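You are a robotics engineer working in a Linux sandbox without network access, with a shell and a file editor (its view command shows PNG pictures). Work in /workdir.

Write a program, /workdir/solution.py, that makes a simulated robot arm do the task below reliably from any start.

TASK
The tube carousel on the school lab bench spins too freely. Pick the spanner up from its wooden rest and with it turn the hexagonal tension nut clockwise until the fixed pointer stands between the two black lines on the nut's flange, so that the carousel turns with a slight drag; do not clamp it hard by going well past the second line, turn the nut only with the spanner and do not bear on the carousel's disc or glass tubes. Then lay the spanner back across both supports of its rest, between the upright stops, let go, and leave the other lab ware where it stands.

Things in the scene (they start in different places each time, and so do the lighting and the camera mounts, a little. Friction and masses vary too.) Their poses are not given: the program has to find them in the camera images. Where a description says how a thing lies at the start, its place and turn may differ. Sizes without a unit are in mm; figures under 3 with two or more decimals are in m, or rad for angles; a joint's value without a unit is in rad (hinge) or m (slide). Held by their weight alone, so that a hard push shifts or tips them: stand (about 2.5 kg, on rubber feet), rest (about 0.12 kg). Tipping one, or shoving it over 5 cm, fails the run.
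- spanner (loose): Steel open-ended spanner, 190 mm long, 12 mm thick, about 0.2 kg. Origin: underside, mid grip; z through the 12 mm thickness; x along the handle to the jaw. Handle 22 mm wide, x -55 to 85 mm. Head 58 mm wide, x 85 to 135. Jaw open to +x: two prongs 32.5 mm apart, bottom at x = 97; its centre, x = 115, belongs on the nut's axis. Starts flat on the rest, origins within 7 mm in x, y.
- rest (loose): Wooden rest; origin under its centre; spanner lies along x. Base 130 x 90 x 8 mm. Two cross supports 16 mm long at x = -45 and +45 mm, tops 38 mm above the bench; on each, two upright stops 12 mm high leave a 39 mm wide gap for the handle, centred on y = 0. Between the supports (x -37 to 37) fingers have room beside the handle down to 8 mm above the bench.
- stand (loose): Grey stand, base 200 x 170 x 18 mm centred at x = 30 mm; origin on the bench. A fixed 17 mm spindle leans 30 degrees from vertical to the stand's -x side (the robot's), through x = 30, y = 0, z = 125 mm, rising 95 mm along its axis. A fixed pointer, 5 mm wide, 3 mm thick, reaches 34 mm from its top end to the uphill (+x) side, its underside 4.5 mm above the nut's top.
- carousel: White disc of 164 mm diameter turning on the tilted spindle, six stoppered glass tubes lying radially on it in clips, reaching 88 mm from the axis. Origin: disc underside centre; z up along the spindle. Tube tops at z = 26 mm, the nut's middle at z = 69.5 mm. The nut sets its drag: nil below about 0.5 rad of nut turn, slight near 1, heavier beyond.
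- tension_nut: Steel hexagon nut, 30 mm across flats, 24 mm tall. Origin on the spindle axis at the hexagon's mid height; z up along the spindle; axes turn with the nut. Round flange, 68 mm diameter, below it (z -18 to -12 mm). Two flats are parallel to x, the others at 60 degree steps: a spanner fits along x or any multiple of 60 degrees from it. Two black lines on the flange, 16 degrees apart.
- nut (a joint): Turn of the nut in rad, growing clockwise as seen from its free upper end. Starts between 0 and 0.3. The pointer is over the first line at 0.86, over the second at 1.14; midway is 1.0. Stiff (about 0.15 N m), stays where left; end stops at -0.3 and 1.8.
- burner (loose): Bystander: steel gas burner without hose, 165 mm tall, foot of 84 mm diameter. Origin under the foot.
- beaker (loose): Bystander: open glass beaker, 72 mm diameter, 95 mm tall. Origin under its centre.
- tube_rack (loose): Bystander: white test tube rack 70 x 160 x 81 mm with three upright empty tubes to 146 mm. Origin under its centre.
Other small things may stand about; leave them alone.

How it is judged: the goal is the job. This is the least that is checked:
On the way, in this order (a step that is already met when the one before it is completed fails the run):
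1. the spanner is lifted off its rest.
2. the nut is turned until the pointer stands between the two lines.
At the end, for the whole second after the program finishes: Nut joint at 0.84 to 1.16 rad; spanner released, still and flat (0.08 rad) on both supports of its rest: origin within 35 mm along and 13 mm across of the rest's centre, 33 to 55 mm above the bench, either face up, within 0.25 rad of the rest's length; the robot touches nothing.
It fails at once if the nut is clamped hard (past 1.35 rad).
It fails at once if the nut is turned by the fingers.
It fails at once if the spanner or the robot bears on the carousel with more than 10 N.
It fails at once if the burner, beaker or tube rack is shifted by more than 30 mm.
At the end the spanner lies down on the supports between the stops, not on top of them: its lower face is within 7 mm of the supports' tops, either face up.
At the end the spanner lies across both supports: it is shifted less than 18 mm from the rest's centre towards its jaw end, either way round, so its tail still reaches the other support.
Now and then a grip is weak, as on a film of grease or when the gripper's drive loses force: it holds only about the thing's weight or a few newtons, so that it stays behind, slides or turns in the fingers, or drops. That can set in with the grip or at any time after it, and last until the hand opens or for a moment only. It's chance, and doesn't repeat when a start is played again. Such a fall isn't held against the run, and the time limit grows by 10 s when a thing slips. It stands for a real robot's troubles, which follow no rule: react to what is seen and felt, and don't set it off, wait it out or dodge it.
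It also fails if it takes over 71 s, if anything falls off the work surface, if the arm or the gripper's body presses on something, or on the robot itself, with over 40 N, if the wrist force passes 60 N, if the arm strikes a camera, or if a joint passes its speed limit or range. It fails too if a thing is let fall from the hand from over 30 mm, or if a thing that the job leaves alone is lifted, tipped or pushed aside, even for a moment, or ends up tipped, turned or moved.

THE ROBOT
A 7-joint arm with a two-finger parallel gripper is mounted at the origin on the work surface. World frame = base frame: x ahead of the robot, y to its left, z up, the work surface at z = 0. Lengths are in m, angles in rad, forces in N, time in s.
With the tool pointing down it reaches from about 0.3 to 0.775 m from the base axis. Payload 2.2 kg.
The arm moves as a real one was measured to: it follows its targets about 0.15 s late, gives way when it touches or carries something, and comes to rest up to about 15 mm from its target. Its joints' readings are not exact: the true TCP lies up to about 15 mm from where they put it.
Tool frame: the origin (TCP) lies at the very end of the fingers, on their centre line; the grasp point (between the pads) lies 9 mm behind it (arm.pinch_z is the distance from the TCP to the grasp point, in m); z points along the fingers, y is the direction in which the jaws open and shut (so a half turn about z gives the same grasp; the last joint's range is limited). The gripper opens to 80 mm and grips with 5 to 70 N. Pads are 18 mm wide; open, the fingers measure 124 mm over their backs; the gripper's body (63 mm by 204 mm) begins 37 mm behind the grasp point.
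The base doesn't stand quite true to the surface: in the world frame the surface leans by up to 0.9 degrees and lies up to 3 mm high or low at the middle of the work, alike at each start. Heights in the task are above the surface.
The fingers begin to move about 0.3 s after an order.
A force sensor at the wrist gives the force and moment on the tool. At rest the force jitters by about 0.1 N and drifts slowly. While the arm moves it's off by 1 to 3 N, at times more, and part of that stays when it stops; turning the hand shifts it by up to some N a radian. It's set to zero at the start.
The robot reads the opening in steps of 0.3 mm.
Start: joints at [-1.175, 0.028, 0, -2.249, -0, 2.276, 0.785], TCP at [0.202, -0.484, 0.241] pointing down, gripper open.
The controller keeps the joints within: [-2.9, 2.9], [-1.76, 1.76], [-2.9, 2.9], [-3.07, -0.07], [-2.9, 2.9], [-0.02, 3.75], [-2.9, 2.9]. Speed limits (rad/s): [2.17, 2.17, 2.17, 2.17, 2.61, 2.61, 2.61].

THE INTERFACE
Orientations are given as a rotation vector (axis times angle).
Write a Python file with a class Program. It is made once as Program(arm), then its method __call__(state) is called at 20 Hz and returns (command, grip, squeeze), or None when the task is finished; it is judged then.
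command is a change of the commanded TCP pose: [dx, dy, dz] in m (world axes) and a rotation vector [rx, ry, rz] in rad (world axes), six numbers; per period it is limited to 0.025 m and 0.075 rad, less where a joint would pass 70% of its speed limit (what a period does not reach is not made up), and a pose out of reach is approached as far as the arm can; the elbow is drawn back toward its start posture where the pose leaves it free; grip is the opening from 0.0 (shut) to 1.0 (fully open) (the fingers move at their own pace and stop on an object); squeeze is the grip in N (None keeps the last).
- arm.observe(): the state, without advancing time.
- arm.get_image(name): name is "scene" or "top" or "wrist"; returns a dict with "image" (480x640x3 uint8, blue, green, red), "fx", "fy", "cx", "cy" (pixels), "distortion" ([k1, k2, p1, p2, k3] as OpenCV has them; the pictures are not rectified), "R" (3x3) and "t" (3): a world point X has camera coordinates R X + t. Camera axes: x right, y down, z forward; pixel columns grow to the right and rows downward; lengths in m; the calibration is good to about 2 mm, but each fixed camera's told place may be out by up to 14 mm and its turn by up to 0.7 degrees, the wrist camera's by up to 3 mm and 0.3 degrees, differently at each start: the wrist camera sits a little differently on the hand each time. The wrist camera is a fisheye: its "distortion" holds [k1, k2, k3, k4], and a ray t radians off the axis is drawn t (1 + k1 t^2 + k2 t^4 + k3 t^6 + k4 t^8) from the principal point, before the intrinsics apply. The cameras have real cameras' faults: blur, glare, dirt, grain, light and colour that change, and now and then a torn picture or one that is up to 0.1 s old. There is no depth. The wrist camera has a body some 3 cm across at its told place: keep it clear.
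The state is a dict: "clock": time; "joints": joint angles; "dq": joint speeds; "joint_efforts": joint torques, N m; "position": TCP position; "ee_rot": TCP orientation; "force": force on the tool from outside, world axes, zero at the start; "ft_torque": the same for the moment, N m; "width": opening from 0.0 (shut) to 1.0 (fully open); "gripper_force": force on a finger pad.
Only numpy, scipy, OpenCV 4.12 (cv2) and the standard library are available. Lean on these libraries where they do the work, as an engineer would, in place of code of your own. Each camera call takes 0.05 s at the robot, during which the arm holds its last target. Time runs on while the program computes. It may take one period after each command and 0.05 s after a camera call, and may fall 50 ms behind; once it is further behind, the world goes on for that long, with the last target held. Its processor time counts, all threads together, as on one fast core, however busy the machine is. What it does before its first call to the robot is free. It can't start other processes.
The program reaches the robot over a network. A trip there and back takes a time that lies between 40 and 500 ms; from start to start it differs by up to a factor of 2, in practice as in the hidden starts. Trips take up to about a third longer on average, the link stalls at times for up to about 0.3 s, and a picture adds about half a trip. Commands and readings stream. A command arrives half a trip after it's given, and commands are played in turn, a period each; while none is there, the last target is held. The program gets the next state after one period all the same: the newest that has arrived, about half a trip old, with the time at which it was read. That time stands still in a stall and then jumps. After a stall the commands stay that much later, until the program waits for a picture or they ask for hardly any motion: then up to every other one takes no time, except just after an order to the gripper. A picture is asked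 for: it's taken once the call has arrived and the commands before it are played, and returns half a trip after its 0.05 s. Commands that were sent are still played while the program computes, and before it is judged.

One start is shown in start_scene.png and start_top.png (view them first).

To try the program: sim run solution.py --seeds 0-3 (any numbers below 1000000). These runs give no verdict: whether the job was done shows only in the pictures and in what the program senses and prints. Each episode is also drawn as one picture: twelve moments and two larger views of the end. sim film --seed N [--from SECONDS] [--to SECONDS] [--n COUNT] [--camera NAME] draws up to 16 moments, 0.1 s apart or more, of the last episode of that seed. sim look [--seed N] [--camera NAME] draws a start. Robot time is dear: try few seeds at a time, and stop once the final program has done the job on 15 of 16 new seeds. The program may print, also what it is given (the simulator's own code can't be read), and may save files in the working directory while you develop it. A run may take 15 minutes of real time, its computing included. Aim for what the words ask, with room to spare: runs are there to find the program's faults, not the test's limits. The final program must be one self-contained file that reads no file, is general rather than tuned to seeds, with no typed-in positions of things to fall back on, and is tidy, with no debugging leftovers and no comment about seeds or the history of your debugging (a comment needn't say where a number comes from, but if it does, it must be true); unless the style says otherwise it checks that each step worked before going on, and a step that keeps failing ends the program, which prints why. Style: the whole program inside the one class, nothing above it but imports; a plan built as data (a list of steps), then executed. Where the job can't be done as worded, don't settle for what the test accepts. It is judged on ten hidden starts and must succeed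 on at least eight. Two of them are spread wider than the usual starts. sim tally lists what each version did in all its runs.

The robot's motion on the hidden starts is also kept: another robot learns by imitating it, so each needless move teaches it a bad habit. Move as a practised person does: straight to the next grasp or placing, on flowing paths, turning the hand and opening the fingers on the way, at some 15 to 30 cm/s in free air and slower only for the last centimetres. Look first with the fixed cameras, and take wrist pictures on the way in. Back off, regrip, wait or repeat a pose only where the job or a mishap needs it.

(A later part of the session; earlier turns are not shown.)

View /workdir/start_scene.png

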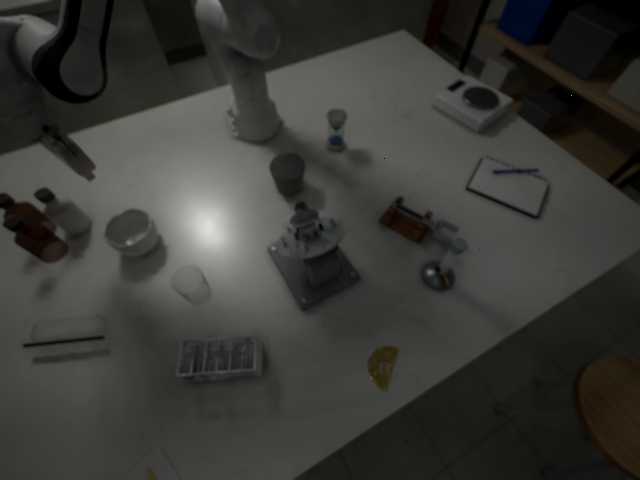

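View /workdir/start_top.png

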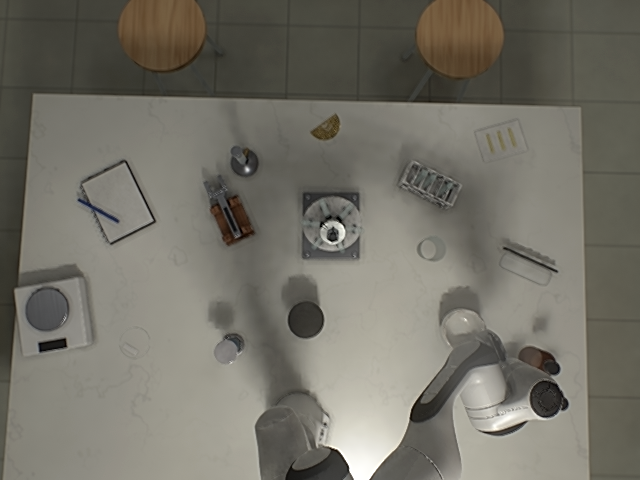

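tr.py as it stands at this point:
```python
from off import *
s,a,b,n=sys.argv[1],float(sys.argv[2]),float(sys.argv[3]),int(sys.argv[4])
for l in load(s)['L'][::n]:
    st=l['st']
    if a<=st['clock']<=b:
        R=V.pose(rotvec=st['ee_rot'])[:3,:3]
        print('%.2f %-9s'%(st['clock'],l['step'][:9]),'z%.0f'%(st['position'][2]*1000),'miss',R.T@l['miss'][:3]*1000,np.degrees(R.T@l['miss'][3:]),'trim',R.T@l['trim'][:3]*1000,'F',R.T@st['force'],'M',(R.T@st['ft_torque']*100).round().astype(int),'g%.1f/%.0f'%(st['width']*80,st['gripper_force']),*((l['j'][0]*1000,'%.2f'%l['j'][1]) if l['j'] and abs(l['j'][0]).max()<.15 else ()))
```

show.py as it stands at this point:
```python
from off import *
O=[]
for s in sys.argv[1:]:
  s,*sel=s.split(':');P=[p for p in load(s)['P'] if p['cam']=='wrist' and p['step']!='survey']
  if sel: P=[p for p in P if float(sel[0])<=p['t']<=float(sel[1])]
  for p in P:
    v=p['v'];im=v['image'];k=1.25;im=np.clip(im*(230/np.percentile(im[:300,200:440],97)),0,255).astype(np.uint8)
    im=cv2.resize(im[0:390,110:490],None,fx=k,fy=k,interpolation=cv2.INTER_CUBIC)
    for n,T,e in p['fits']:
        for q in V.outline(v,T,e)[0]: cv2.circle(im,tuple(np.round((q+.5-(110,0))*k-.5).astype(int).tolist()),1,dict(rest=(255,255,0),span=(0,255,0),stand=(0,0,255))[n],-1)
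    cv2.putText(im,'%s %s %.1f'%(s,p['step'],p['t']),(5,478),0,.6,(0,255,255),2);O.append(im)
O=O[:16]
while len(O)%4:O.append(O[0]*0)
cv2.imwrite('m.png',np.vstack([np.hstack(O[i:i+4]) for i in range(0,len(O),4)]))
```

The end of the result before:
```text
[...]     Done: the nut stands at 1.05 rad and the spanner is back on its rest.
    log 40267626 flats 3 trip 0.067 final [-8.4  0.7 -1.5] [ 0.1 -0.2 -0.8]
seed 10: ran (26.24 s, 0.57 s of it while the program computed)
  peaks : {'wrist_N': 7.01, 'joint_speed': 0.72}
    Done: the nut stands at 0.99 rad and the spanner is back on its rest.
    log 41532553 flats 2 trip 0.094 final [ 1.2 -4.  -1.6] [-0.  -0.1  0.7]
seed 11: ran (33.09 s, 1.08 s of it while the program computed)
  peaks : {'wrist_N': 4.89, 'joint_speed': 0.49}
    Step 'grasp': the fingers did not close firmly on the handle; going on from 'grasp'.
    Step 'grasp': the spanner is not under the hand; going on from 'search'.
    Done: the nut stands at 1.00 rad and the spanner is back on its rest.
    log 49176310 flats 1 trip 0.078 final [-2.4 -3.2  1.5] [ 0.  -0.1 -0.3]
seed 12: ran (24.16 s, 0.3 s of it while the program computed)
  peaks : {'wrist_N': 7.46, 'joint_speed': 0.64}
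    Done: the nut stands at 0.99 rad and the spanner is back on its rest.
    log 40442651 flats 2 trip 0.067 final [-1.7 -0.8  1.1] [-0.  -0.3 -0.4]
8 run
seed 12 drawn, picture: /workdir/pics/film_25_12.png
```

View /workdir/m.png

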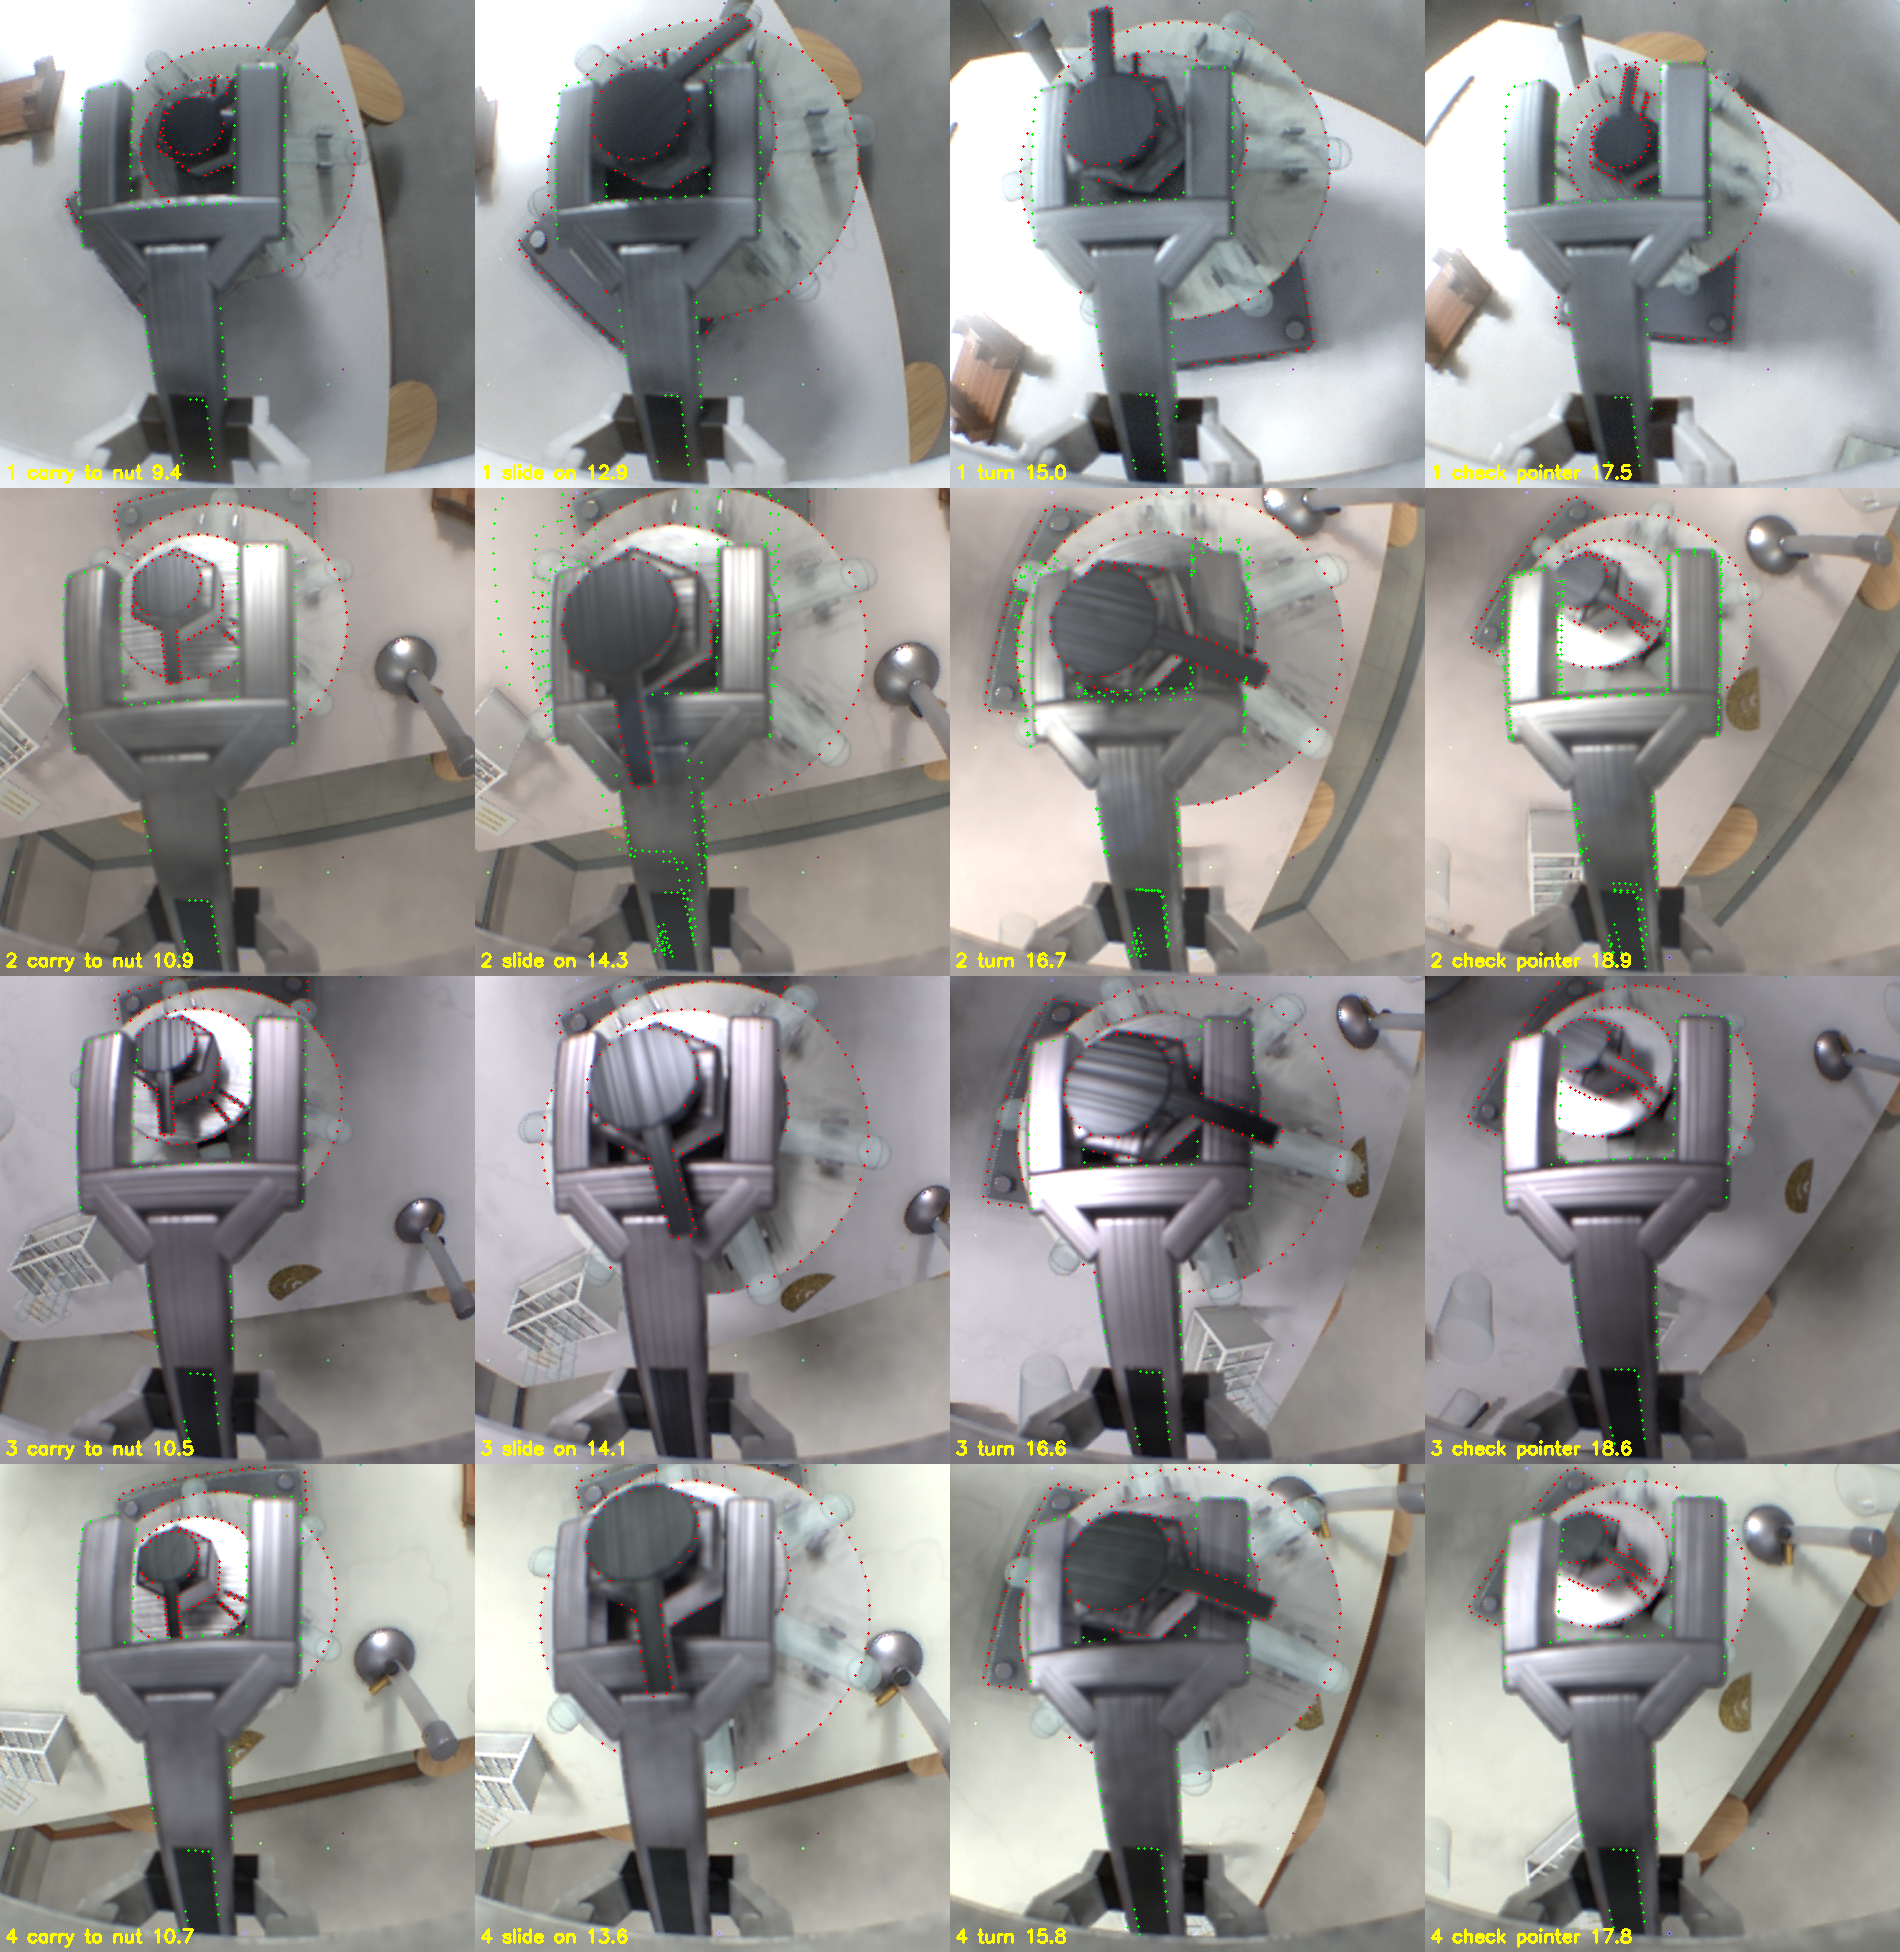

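```bash
cd /workdir; head -40 d/r11.txt; python3 tr.py 11 5.2 8.5 2; python3 show.py 11:0:14; grep drawn out.txt; python3 tr.py 8 21.5 24 2;python3 tr.py 9 21.5 24 2; tail -n 8 d/r[89].txt
```

View /workdir/m.png

View /workdir/pics/film_25_12.png

```text
 0.00 == survey
 0.57 == reach
 4.15    rest [19.2 -1.6  4.5] [-0.  -0.1 -1. ] q0.81
 4.15    span [ 2.9  4.5 -6.1] [ 0.1  0.1 -1.7] q0.51
 4.15 == grasp
 5.02    rest [-1.4  1.7  1.3] [-0.  -0.1  0.7] q0.64
 5.02    span [ 1.2  4.8 -7.5] [ 0.   0.  -0.7] q0.46
 5.72    flats 0 22.21 clutter 0.44
 5.77    flats 1 3.98 clutter 0.00
 5.82    flats 2 4.66 clutter 0.00
 5.87    flats 3 4.87 clutter 0.00
 7.87 !! the fingers did not close firmly on the handle
 7.87 == grasp
 8.63    rest [-0.7  0.8  0.3] [-0.  -0.1  0.1] q0.63
 8.63    span [-10.4   8.5  -6.9] [-0.   0.1 -0.5] q0.32
 8.79    rest [ 0.2  0.4 -0.4] [-0.  -0.1 -0.3] q0.64
 8.79    span [ 1.2  7.6 -0.5] [-0.   0.  -0.5] q0.27
 8.79 !! the spanner is not under the hand
 8.79 == search
10.61    FIND [461.1 222.2  54.9] [  2.5  22.3 -19.6] q0.73
12.78    span [-8.   4.1  5. ] [-0.6  0.4  0.2] q0.71
12.78 == grasp
13.58    rest [-1.4 -2.7  0.1] [ 0.1 -0.1 -0.9] q0.57
13.58    span [-0.1  1.3  1.9] [-0.9  0.5  0.3] q0.71
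15.64 == lift
16.30    span [ 0.1  0.1 -0.7] [-0.1 -0.8  0.4] q0.64
16.30 == carry to nut
18.96    span [ 1.1 -0.7  2.3] [-0.4  0.3  0.2] q0.61
18.96    NUT [-0.7 -5.8  5.9] [-0.3 -0.9 -1.2] q0.62 turn 0.103 injaw [  2.9  -2.9 -44.9] 0.125
18.96 == line up
19.98 == slide on
22.01    NUT [-0.6  0.2  0.2] [-0.2 -0.2  0.1] q0.54 turn 0.107 injaw [ 0.9  1.  -3.7] 0.105
22.01 == turn
24.43    span [-0.3  0.3 -0.6] [-0.2 -0.3  0.1] q0.65
24.43    NUT [-2.4  3.3  1.4] [ 0.6  0.5 -0.2] q0.53 turn 0.967 injaw [-1.   0.  -0.6] 1.231
24.43 == slide off
26.23 == check pointer
26.40    span [ 0.2 -0.5  0.8] [-0.  -0.  -0.2] q0.63
26.40    NUT [ 1.1 -1.5 -1.5] [-0.3  0.5 -0. ] q0.60 turn 0.996 injaw [ 10.6   1.6 -57.8] 0.983
26.40 == carry to rest
5.27 grasp     z68 miss [-1.8  3.9 -1.4] [-0.2  0.6  0.2] trim [ 3.3 -2.8 -0.6] F [ 0.2  0.2 -0.6] M [-1 -2  0] g49.6/0
5.38 grasp     z65 miss [-1.9  2.5  1.5] [0.  0.4 0.1] trim [ 3.  -2.2 -0.7] F [-0.2 -0.2 -0.8] M [2 2 0] g49.6/0
5.46 grasp     z59 miss [-1.3  1.6  1. ] [0.1 0.3 0.1] trim [ 2.7 -1.8 -0.6] F [ 0.3 -0.1 -0.1] M [3 1 1] g49.6/0
5.57 grasp     z50 miss [0.  0.5 0.2] [0.2 0.3 0.1] trim [ 2.5 -1.5 -0.4] F [ 0.3 -0.4 -0.2] M [4 0 1] g49.6/0
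5.67 grasp     z41 miss [ 1.1 -0.6  0.9] [0.1 0.3 0.1] trim [ 2.5 -1.4 -0.3] F [-0.1  0.1  0.7] M [3 2 0] g49.6/0
5.77 grasp     z32 miss [ 1.8 -1.4  1.2] [0.  0.3 0.1] trim [ 2.7 -1.5 -0.1] F [-0.   0.9  0.4] M [2 0 2] g49.6/0
5.87 grasp     z26 miss [ 1.5 -1.3 -0.3] [-0.   0.2  0.1] trim [ 3.1 -1.8  0. ] F [0.2 0.4 0. ] M [ 1 -2  1] g49.6/0
5.97 grasp     z23 miss [ 0.3 -0.5 -2.2] [-0.   0.1  0.1] trim [ 3.3 -2.  -0.1] F [0.1 0.1 0.5] M [ 0 -1 -2] g49.6/0
6.07 grasp     z23 miss [-1.2  0.4 -2.3] [ 0.  -0.1  0.2] trim [ 3.3 -2.1 -0.5] F [ 0.1  0.1 -0.4] M [1 0 1] g49.6/0
6.17 grasp     z23 miss [-2.2  1.1 -1.7] [ 0.  -0.3  0.3] trim [ 3.1 -2.  -0.9] F [ 0.1 -0.  -0.2] M [3 1 1] g46.1/0
6.27 grasp     z23 miss [-2.6  1.4 -1.7] [ 0.1 -0.5  0.4] trim [ 2.6 -1.8 -1.3] F [ 0.1 -0.1 -0.1] M [4 0 1] g37.2/0
6.37 grasp     z23 miss [-2.6  1.3 -1.8] [ 0.2 -0.5  0.3] trim [ 2.1 -1.5 -1.7] F [ 0.1  0.  -0.3] M [4 0 1] g27.3/0
6.46 grasp     z23 miss [-2.4  1.4 -2. ] [ 0.2 -0.5  0.1] trim [ 1.6 -1.2 -2.1] F [0.  0.1 0.1] M [4 0 0] g18.4/0
6.57 grasp     z23 miss [-2.2  1.5 -2.1] [ 0.2 -0.4 -0.2] trim [ 1.1 -0.9 -2.5] F [-0.   0.1 -0.1] M [ 2 -3  0] g7.6/0
6.67 grasp     z23 miss [-2.   1.7 -2.2] [ 0.2 -0.3 -0.5] trim [ 0.6 -0.6 -3. ] F [ 0.5 -0.7 -0.3] M [16  9 -1] g1.0/0
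6.78 grasp     z23 miss [-2.   1.5 -2.3] [ 0.1 -0.3 -0.8] trim [ 0.1 -0.2 -3.5] F [-0.3  0.4 -0.4] M [-9 -8  2] g0.3/3
6.87 grasp     z22 miss [-1.8  1.6 -2.4] [ 0.1 -0.2 -1. ] trim [-0.3  0.1 -4. ] F [ 0.2  0.3 -0.2] M [-7  3  0] g0.3/3
6.97 grasp     z22 miss [-1.7  1.7 -2.5] [ 0.1 -0.2 -1.1] trim [-0.7  0.5 -4.5] F [ 0.6  0.2 -0.2] M [-6  6  1] g0.3/2
7.08 grasp     z23 miss [-1.8  1.7 -2.4] [ 0.1 -0.2 -1.1] trim [-1.2  0.9 -5.1] F [ 0.3  0.2 -0.2] M [-8  5  0] g0.3/2
7.17 grasp     z23 miss [-2.   1.8 -2.1] [ 0.1 -0.2 -1. ] trim [-1.5  1.2 -5.6] F [-0.1  0.6 -0.3] M [-12  -1   4] g0.3/3
7.27 grasp     z23 miss [-2.1  1.8 -1.8] [ 0.1 -0.2 -0.8] trim [-2.   1.6 -6. ] F [0.4 0.3 0.4] M [-9  4  4] g0.3/3
7.37 grasp     z23 miss [-2.   1.6 -1.7] [ 0.  -0.1 -0.6] trim [-2.4  2.  -6.5] F [0.7 0.2 0.7] M [-4  8  1] g0.3/2
7.47 grasp     z23 miss [-1.9  1.4 -1.6] [ 0.  -0.1 -0.5] trim [-2.9  2.3 -6.8] F [0.8 0.3 0.5] M [-4 12  2] g0.3/1
7.57 grasp     z24 miss [-1.5  1.3 -1.2] [ 0.  -0.1 -0.4] trim [-3.3  2.6 -7.2] F [ 0.1  0.1 -0.2] M [3 0 1] g3.8/0
7.67 grasp     z24 miss [-0.5  1.4 -0.5] [ 0.  -0.1 -0.2] trim [-3.6  2.9 -7.4] F [-0.  -0.3 -0.4] M [ 3 -2  0] g13.7/0
7.77 grasp     z25 miss [0.1 1.2 0.1] [ 0.  -0.1 -0.2] trim [-3.7  3.2 -7.5] F [ 0.2  0.2 -0.3] M [ 2  0 -1] g22.6/0
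7.87 grasp     z25 miss [0.4 0.8 0.5] [ 0.  -0.  -0.2] trim [-3.7  3.5 -7.5] F [ 0.2  0.1 -0. ] M [ 3 -2  1] g32.4/0
7.96 grasp     z26 miss [0.5 0.3 0.6] [ 0.1 -0.  -0.1] trim [-3.7  3.6 -7.4] F [ 0.  -0.2  0.1] M [ 3  0 -1] g41.7/0
8.07 grasp     z26 miss [ 0.4 -0.1  0.7] [ 0.1 -0.  -0.1] trim [-3.6  3.7 -7.3] F [-0.   0.2  0.2] M [ 3 -1  0] g48.7/0
8.17 grasp     z28 miss [-0.5  0.4 -0.1] [-0.1 -0.1 -0.1] trim [-3.6  3.7 -7.3] F [ 0.3 -0.   1. ] M [ 3 -5  0] g49.6/0
8.27 grasp     z36 miss [-2.7  1.3 -0.1] [-0.5 -0.4  0.1] trim [-3.7  3.7 -7.3] F [0.3 0.4 1.2] M [ 3 -2  1] g49.6/0
8.37 grasp     z51 miss [-4.7  0.9 -0.6] [-0.7 -0.6  0.4] trim [-4.3  3.9 -7.5] F [ 0.3  0.8 -0. ] M [1 0 1] g49.6/0
8.47 search    z68 miss [-5.2  0.1  0.1] [-0.6 -0.6  0.6] trim [-5.2  4.  -7.6] F [ 0.8 -0.3 -0.5] M [1 2 0] g49.6/0
seed 5 drawn, picture: /workdir/pics/film_25_5.png
seed 6 drawn, picture: /workdir/pics/film_25_6.png
seed 7 drawn, picture: /workdir/pics/film_25_7.png
seed 8 drawn, picture: /workdir/pics/film_25_8.png
seed 9 drawn, picture: /workdir/pics/film_25_9.png
seed 10 drawn, picture: /workdir/pics/film_25_10.png
seed 11 drawn, picture: /workdir/pics/film_25_11.png
seed 12 drawn, picture: /workdir/pics/film_25_12.png
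21.52 lay down  z45 miss [-1.1  0.5  0.5] [ 0.  -0.1 -0.2] trim [ 1.1 -1.5  4.8] F [0.  0.1 1.9] M [  1 -16   2] g21.3/60
21.60 lay down  z42 miss [-0.8  0.7 -0.2] [ 0.  -0.2 -0.1] trim [ 0.9 -1.4  4.9] F [-0.1 -0.   2.1] M [  3 -17   2] g21.3/60
21.71 let go    z41 miss [-0.9  0.9 -0.2] [ 0.1 -0.4  0. ] trim [ 0.6 -1.3  4.7] F [-2.9  0.9 -6.1] M [-18 -57   3] g21.3/60
21.81 let go    z41 miss [-1.6  1.   1.4] [ 0.2 -0.6  0.1] trim [ 0.4 -1.2  4.3] F [-2.6  0.7 -6.9] M [-13 -61   2] g21.3/60
21.92 let go    z40 miss [-1.7  1.   0.3] [ 0.3 -0.8  0.2] trim [ 0.  -1.1  3.4] F [ -4.6   1.4 -11.5] M [-23 -87   4] g21.3/60
22.02 let go    z40 miss [-1.5  1.1 -0.8] [ 0.3 -0.9  0.1] trim [-0.4 -0.9  2.3] F [ -4.6   1.6 -12.8] M [-22 -87   1] g21.3/60
22.12 let go    z40 miss [-1.7  1.4 -0.5] [ 0.2 -0.8 -0.3] trim [-0.7 -0.8  1.4] F [-1.9  0.6 -7.2] M [ -2 -36  -1] g21.3/60
22.20 let go    z40 miss [-1.6  1.6 -0.6] [ 0.2 -0.8 -0.7] trim [-0.8 -0.7  0.8] F [-0.8  0.4 -8.3] M [  1 -15  -1] g21.3/60
22.31 let go    z39 miss [-0.9  1.4 -1.4] [ 0.2 -0.6 -0.9] trim [-0.9 -0.6  0.5] F [0.6 0.  0. ] M [  1 -13   1] g26.1/0
22.42 let go    z38 miss [-0.1  0.6 -2.7] [ 0.2 -0.4 -1.1] trim [-0.9 -0.5  0.3] F [ 0.4 -0.3  0.3] M [  3 -13   0] g36.3/0
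22.51 let go    z38 miss [ 0.   0.6 -3. ] [ 0.2 -0.3 -1.1] trim [-0.9 -0.5 -0. ] F [ 0.6 -0.4  0.1] M [  2 -12   1] g45.2/0
22.61 let go    z38 miss [ 0.2  0.8 -3.5] [ 0.2 -0.2 -1.1] trim [-0.9 -0.4 -0.4] F [ 0.6 -0.2 -0. ] M [  3 -11   1] g49.0/0
22.70 let go    z38 miss [ 0.2  0.9 -3.7] [ 0.2 -0.2 -1.1] trim [-0.9 -0.3 -0.8] F [ 0.5 -0.1  0.2] M [  3 -10   0] g49.6/0
22.81 let go    z38 miss [-0.1  1.2 -3.2] [ 0.  -0.1 -1. ] trim [-0.9 -0.1 -1.4] F [ 0.1 -0.2  0.7] M [  6 -19   0] g49.6/0
22.91 let go    z43 miss [-3.3  1.  -2.5] [-0.4 -0.5 -0.5] trim [-1.1  0.1 -2. ] F [ 0.2 -0.2  0.9] M [-2 -8  0] g49.6/0
23.01 let go    z56 miss [-6.2  1.5 -1.5] [-0.5 -0.7 -0.3] trim [-1.8  0.3 -2.4] F [ 0.9 -0.3  1.9] M [-2 -8  0] g49.6/0
23.11 let go    z74 miss [-7.2  2.1 -1.4] [-0.4 -0.9 -0. ] trim [-3.1  0.6 -2.7] F [ 0.3 -0.  -0.2] M [ 3 -7  0] g49.6/0
23.21 let go    z92 miss [-7.   1.4 -2.3] [-0.1 -1.6  0.3] trim [-4.6  1.  -3.1] F [ 0.3 -0.2 -0.7] M [ 2 -5  2] g49.6/0
23.31 let go    z105 miss [-6.6 -0.2 -4. ] [ 0.1 -1.7  0.4] trim [-6.1  1.3 -3.5] F [ 0.9  0.3 -1. ] M [ 4 -3  1] g49.6/0
21.56 lay down  z69 miss [-1.8 -2.1  1.8] [ 0.3  0.3 -1. ] trim [ 3.  -1.1 -0.1] F [-0.6  0.1  2.3] M [ 0  1 -2] g21.3/60
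21.66 lay down  z62 miss [-0.9 -1.9  0.9] [ 0.2  0.3 -1.1] trim [ 2.7 -1.4  0.1] F [-0.4 -0.7  2.4] M [2 1 1] g21.3/60
21.75 lay down  z55 miss [-0.2 -1.6 -0. ] [ 0.2  0.3 -1.2] trim [ 2.6 -1.7  0.3] F [-0.2 -0.3  2.7] M [2 1 1] g21.3/60
21.86 lay down  z49 miss [ 0.2 -1.3 -2.4] [ 0.1  0.3 -1.3] trim [ 2.5 -2.   0.2] F [-0.2 -0.2  2.8] M [0 0 0] g21.3/60
21.95 lay down  z47 miss [ 0.1 -1.  -2.5] [ 0.1  0.2 -1.4] trim [ 2.5 -2.3 -0.2] F [-0.1 -0.2  2.8] M [1 1 1] g21.3/60
22.06 lay down  z47 miss [-0.3 -0.7 -0.8] [ 0.1  0.  -1.5] trim [ 2.5 -2.5 -0.6] F [-0.1 -0.1  2.3] M [2 0 1] g21.3/60
22.16 lay down  z46 miss [-0.4 -0.4  0.9] [ 0.2 -0.  -1.5] trim [ 2.4 -2.6 -0.7] F [ 0.  -0.2  2.2] M [ 1  0 -1] g21.3/60
22.26 lay down  z46 miss [-0.2 -0.1  1.8] [ 0.2 -0.  -1.4] trim [ 2.4 -2.7 -0.5] F [-0.1 -0.5  2.4] M [2 1 0] g21.3/60
22.36 lay down  z44 miss [0.  0.2 1.9] [ 0.2  0.  -1.2] trim [ 2.4 -2.7 -0.3] F [-0.  -0.2  2.1] M [ 3  0 -2] g21.3/60
22.46 let go    z42 miss [0.3 0.4 1.5] [ 0.1  0.  -1. ] trim [ 2.3 -2.7 -0.1] F [-3.3  0.5 -3.7] M [ -6 -49   1] g21.3/60
22.56 let go    z42 miss [0.  2.  3.2] [ 0.1  0.  -0.9] trim [ 2.2 -2.6 -0.3] F [-2.7  0.4 -4.1] M [ -9 -44   0] g21.3/60
22.65 let go    z42 miss [-0.1  2.   1.2] [ 0.1  0.  -0.8] trim [ 2.  -2.5 -0.7] F [-4.3  1.1 -4.6] M [-24 -67   6] g21.3/60
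22.76 let go    z42 miss [-0.5  2.1  0.1] [-0.1  0.  -0.8] trim [ 1.8 -2.4 -1. ] F [-1.8  0.1 -2.1] M [ -2 -23   0] g21.3/60
22.86 let go    z42 miss [-0.5  2.2  0. ] [-0.1  0.1 -0.8] trim [ 1.7 -2.3 -1.2] F [ 0.2 -0.3 -0.1] M [ 7 11 -1] g22.6/0
22.96 let go    z42 miss [-0.4  2.  -0.2] [-0.1  0.1 -0.8] trim [ 1.7 -2.3 -1.2] F [-0.1 -0.2  0.3] M [2 5 1] g30.5/0
23.06 let go    z41 miss [-0.3  1.9 -0.5] [-0.1  0.2 -0.8] trim [ 1.6 -2.  -1.3] F [-0.3 -0.  -0.1] M [1 5 1] g40.4/0
23.15 let go    z41 miss [-0.3  1.8 -0.6] [-0.1  0.2 -0.7] trim [ 1.6 -1.8 -1.3] F [-0.6 -0.2  0.1] M [0 1 1] g47.7/0
23.26 let go    z43 miss [-1.8  2.2 -1.5] [-0.3 -0.  -0.6] trim [ 1.5 -1.5 -1.5] F [-0.4 -0.   1. ] M [2 0 0] g49.3/0
23.36 let go    z52 miss [-5.6  2.6 -1.2] [-0.6 -0.6 -0.4] trim [ 1.1 -1.2 -1.7] F [-0.2  0.1  1.7] M [0 3 0] g49.6/0
23.46 let go    z68 miss [-9.8  2.5 -2. ] [-0.8 -1.  -0.2] trim [ 0.1 -0.8 -1.9] F [-0.2 -0.3  0.6] M [1 5 0] g49.6/0
23.56 let go    z86 miss [-11.2   1.6  -2.9] [-0.7 -0.8  0. ] trim [-1.7 -0.3 -2.3] F [ 0.8 -0.6 -1.8] M [ 2  6 -1] g49.6/0
23.65 let go    z99 miss [-9.   0.6 -0.1] [-0.6 -0.5  0.2] trim [-3.6 -0.1 -2.6] F [ 0.   0.  -0.7] M [-1  2  1] g49.6/0
==> d/r8.txt <==
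20.16    span [ 0.8 -0.1  1.4] [-0.5  0.8 -0.1] q0.54
20.16    span [-0.4  0.4  0. ] [-0.1  1.  -0.3] q0.53
20.16    span [ 0.4 -0.6 -1.9] [-0.   0.3  0.1] q0.43
20.16    span [ 1.5 -0.5  2.4] [ 0.  -0.   0.2] q0.60
20.16 == lay down
21.67 == let go
23.66    rest [ 3.4 -0.2  2.4] [-0.  -0.   1.1] q0.72
23.66    span [-3.2 -0.2  2.5] [ 0.1 -0.5 -0.1] q0.67

==> d/r9.txt <==
17.84    span [0.  0.  0.2] [ 0.  -0.4  0. ] q0.64
17.84    NUT [-1.   1.4 -0.3] [-0.4  0.6  0.2] q0.52 turn 1.054 injaw [ 29.1  19.7 -51.7] 0.983
17.84 == carry to rest
21.16    span [-0.5  0.2 -0.9] [ 0.2  0.1 -0.1] q0.63
21.16 == lay down
22.46 == let go
23.85    rest [4.5 0.3 2.4] [-0.1 -0.   0.7] q0.65
23.85    span [-3.9  0.9  0.9] [-0.  -0.2 -0.1] q0.62
```

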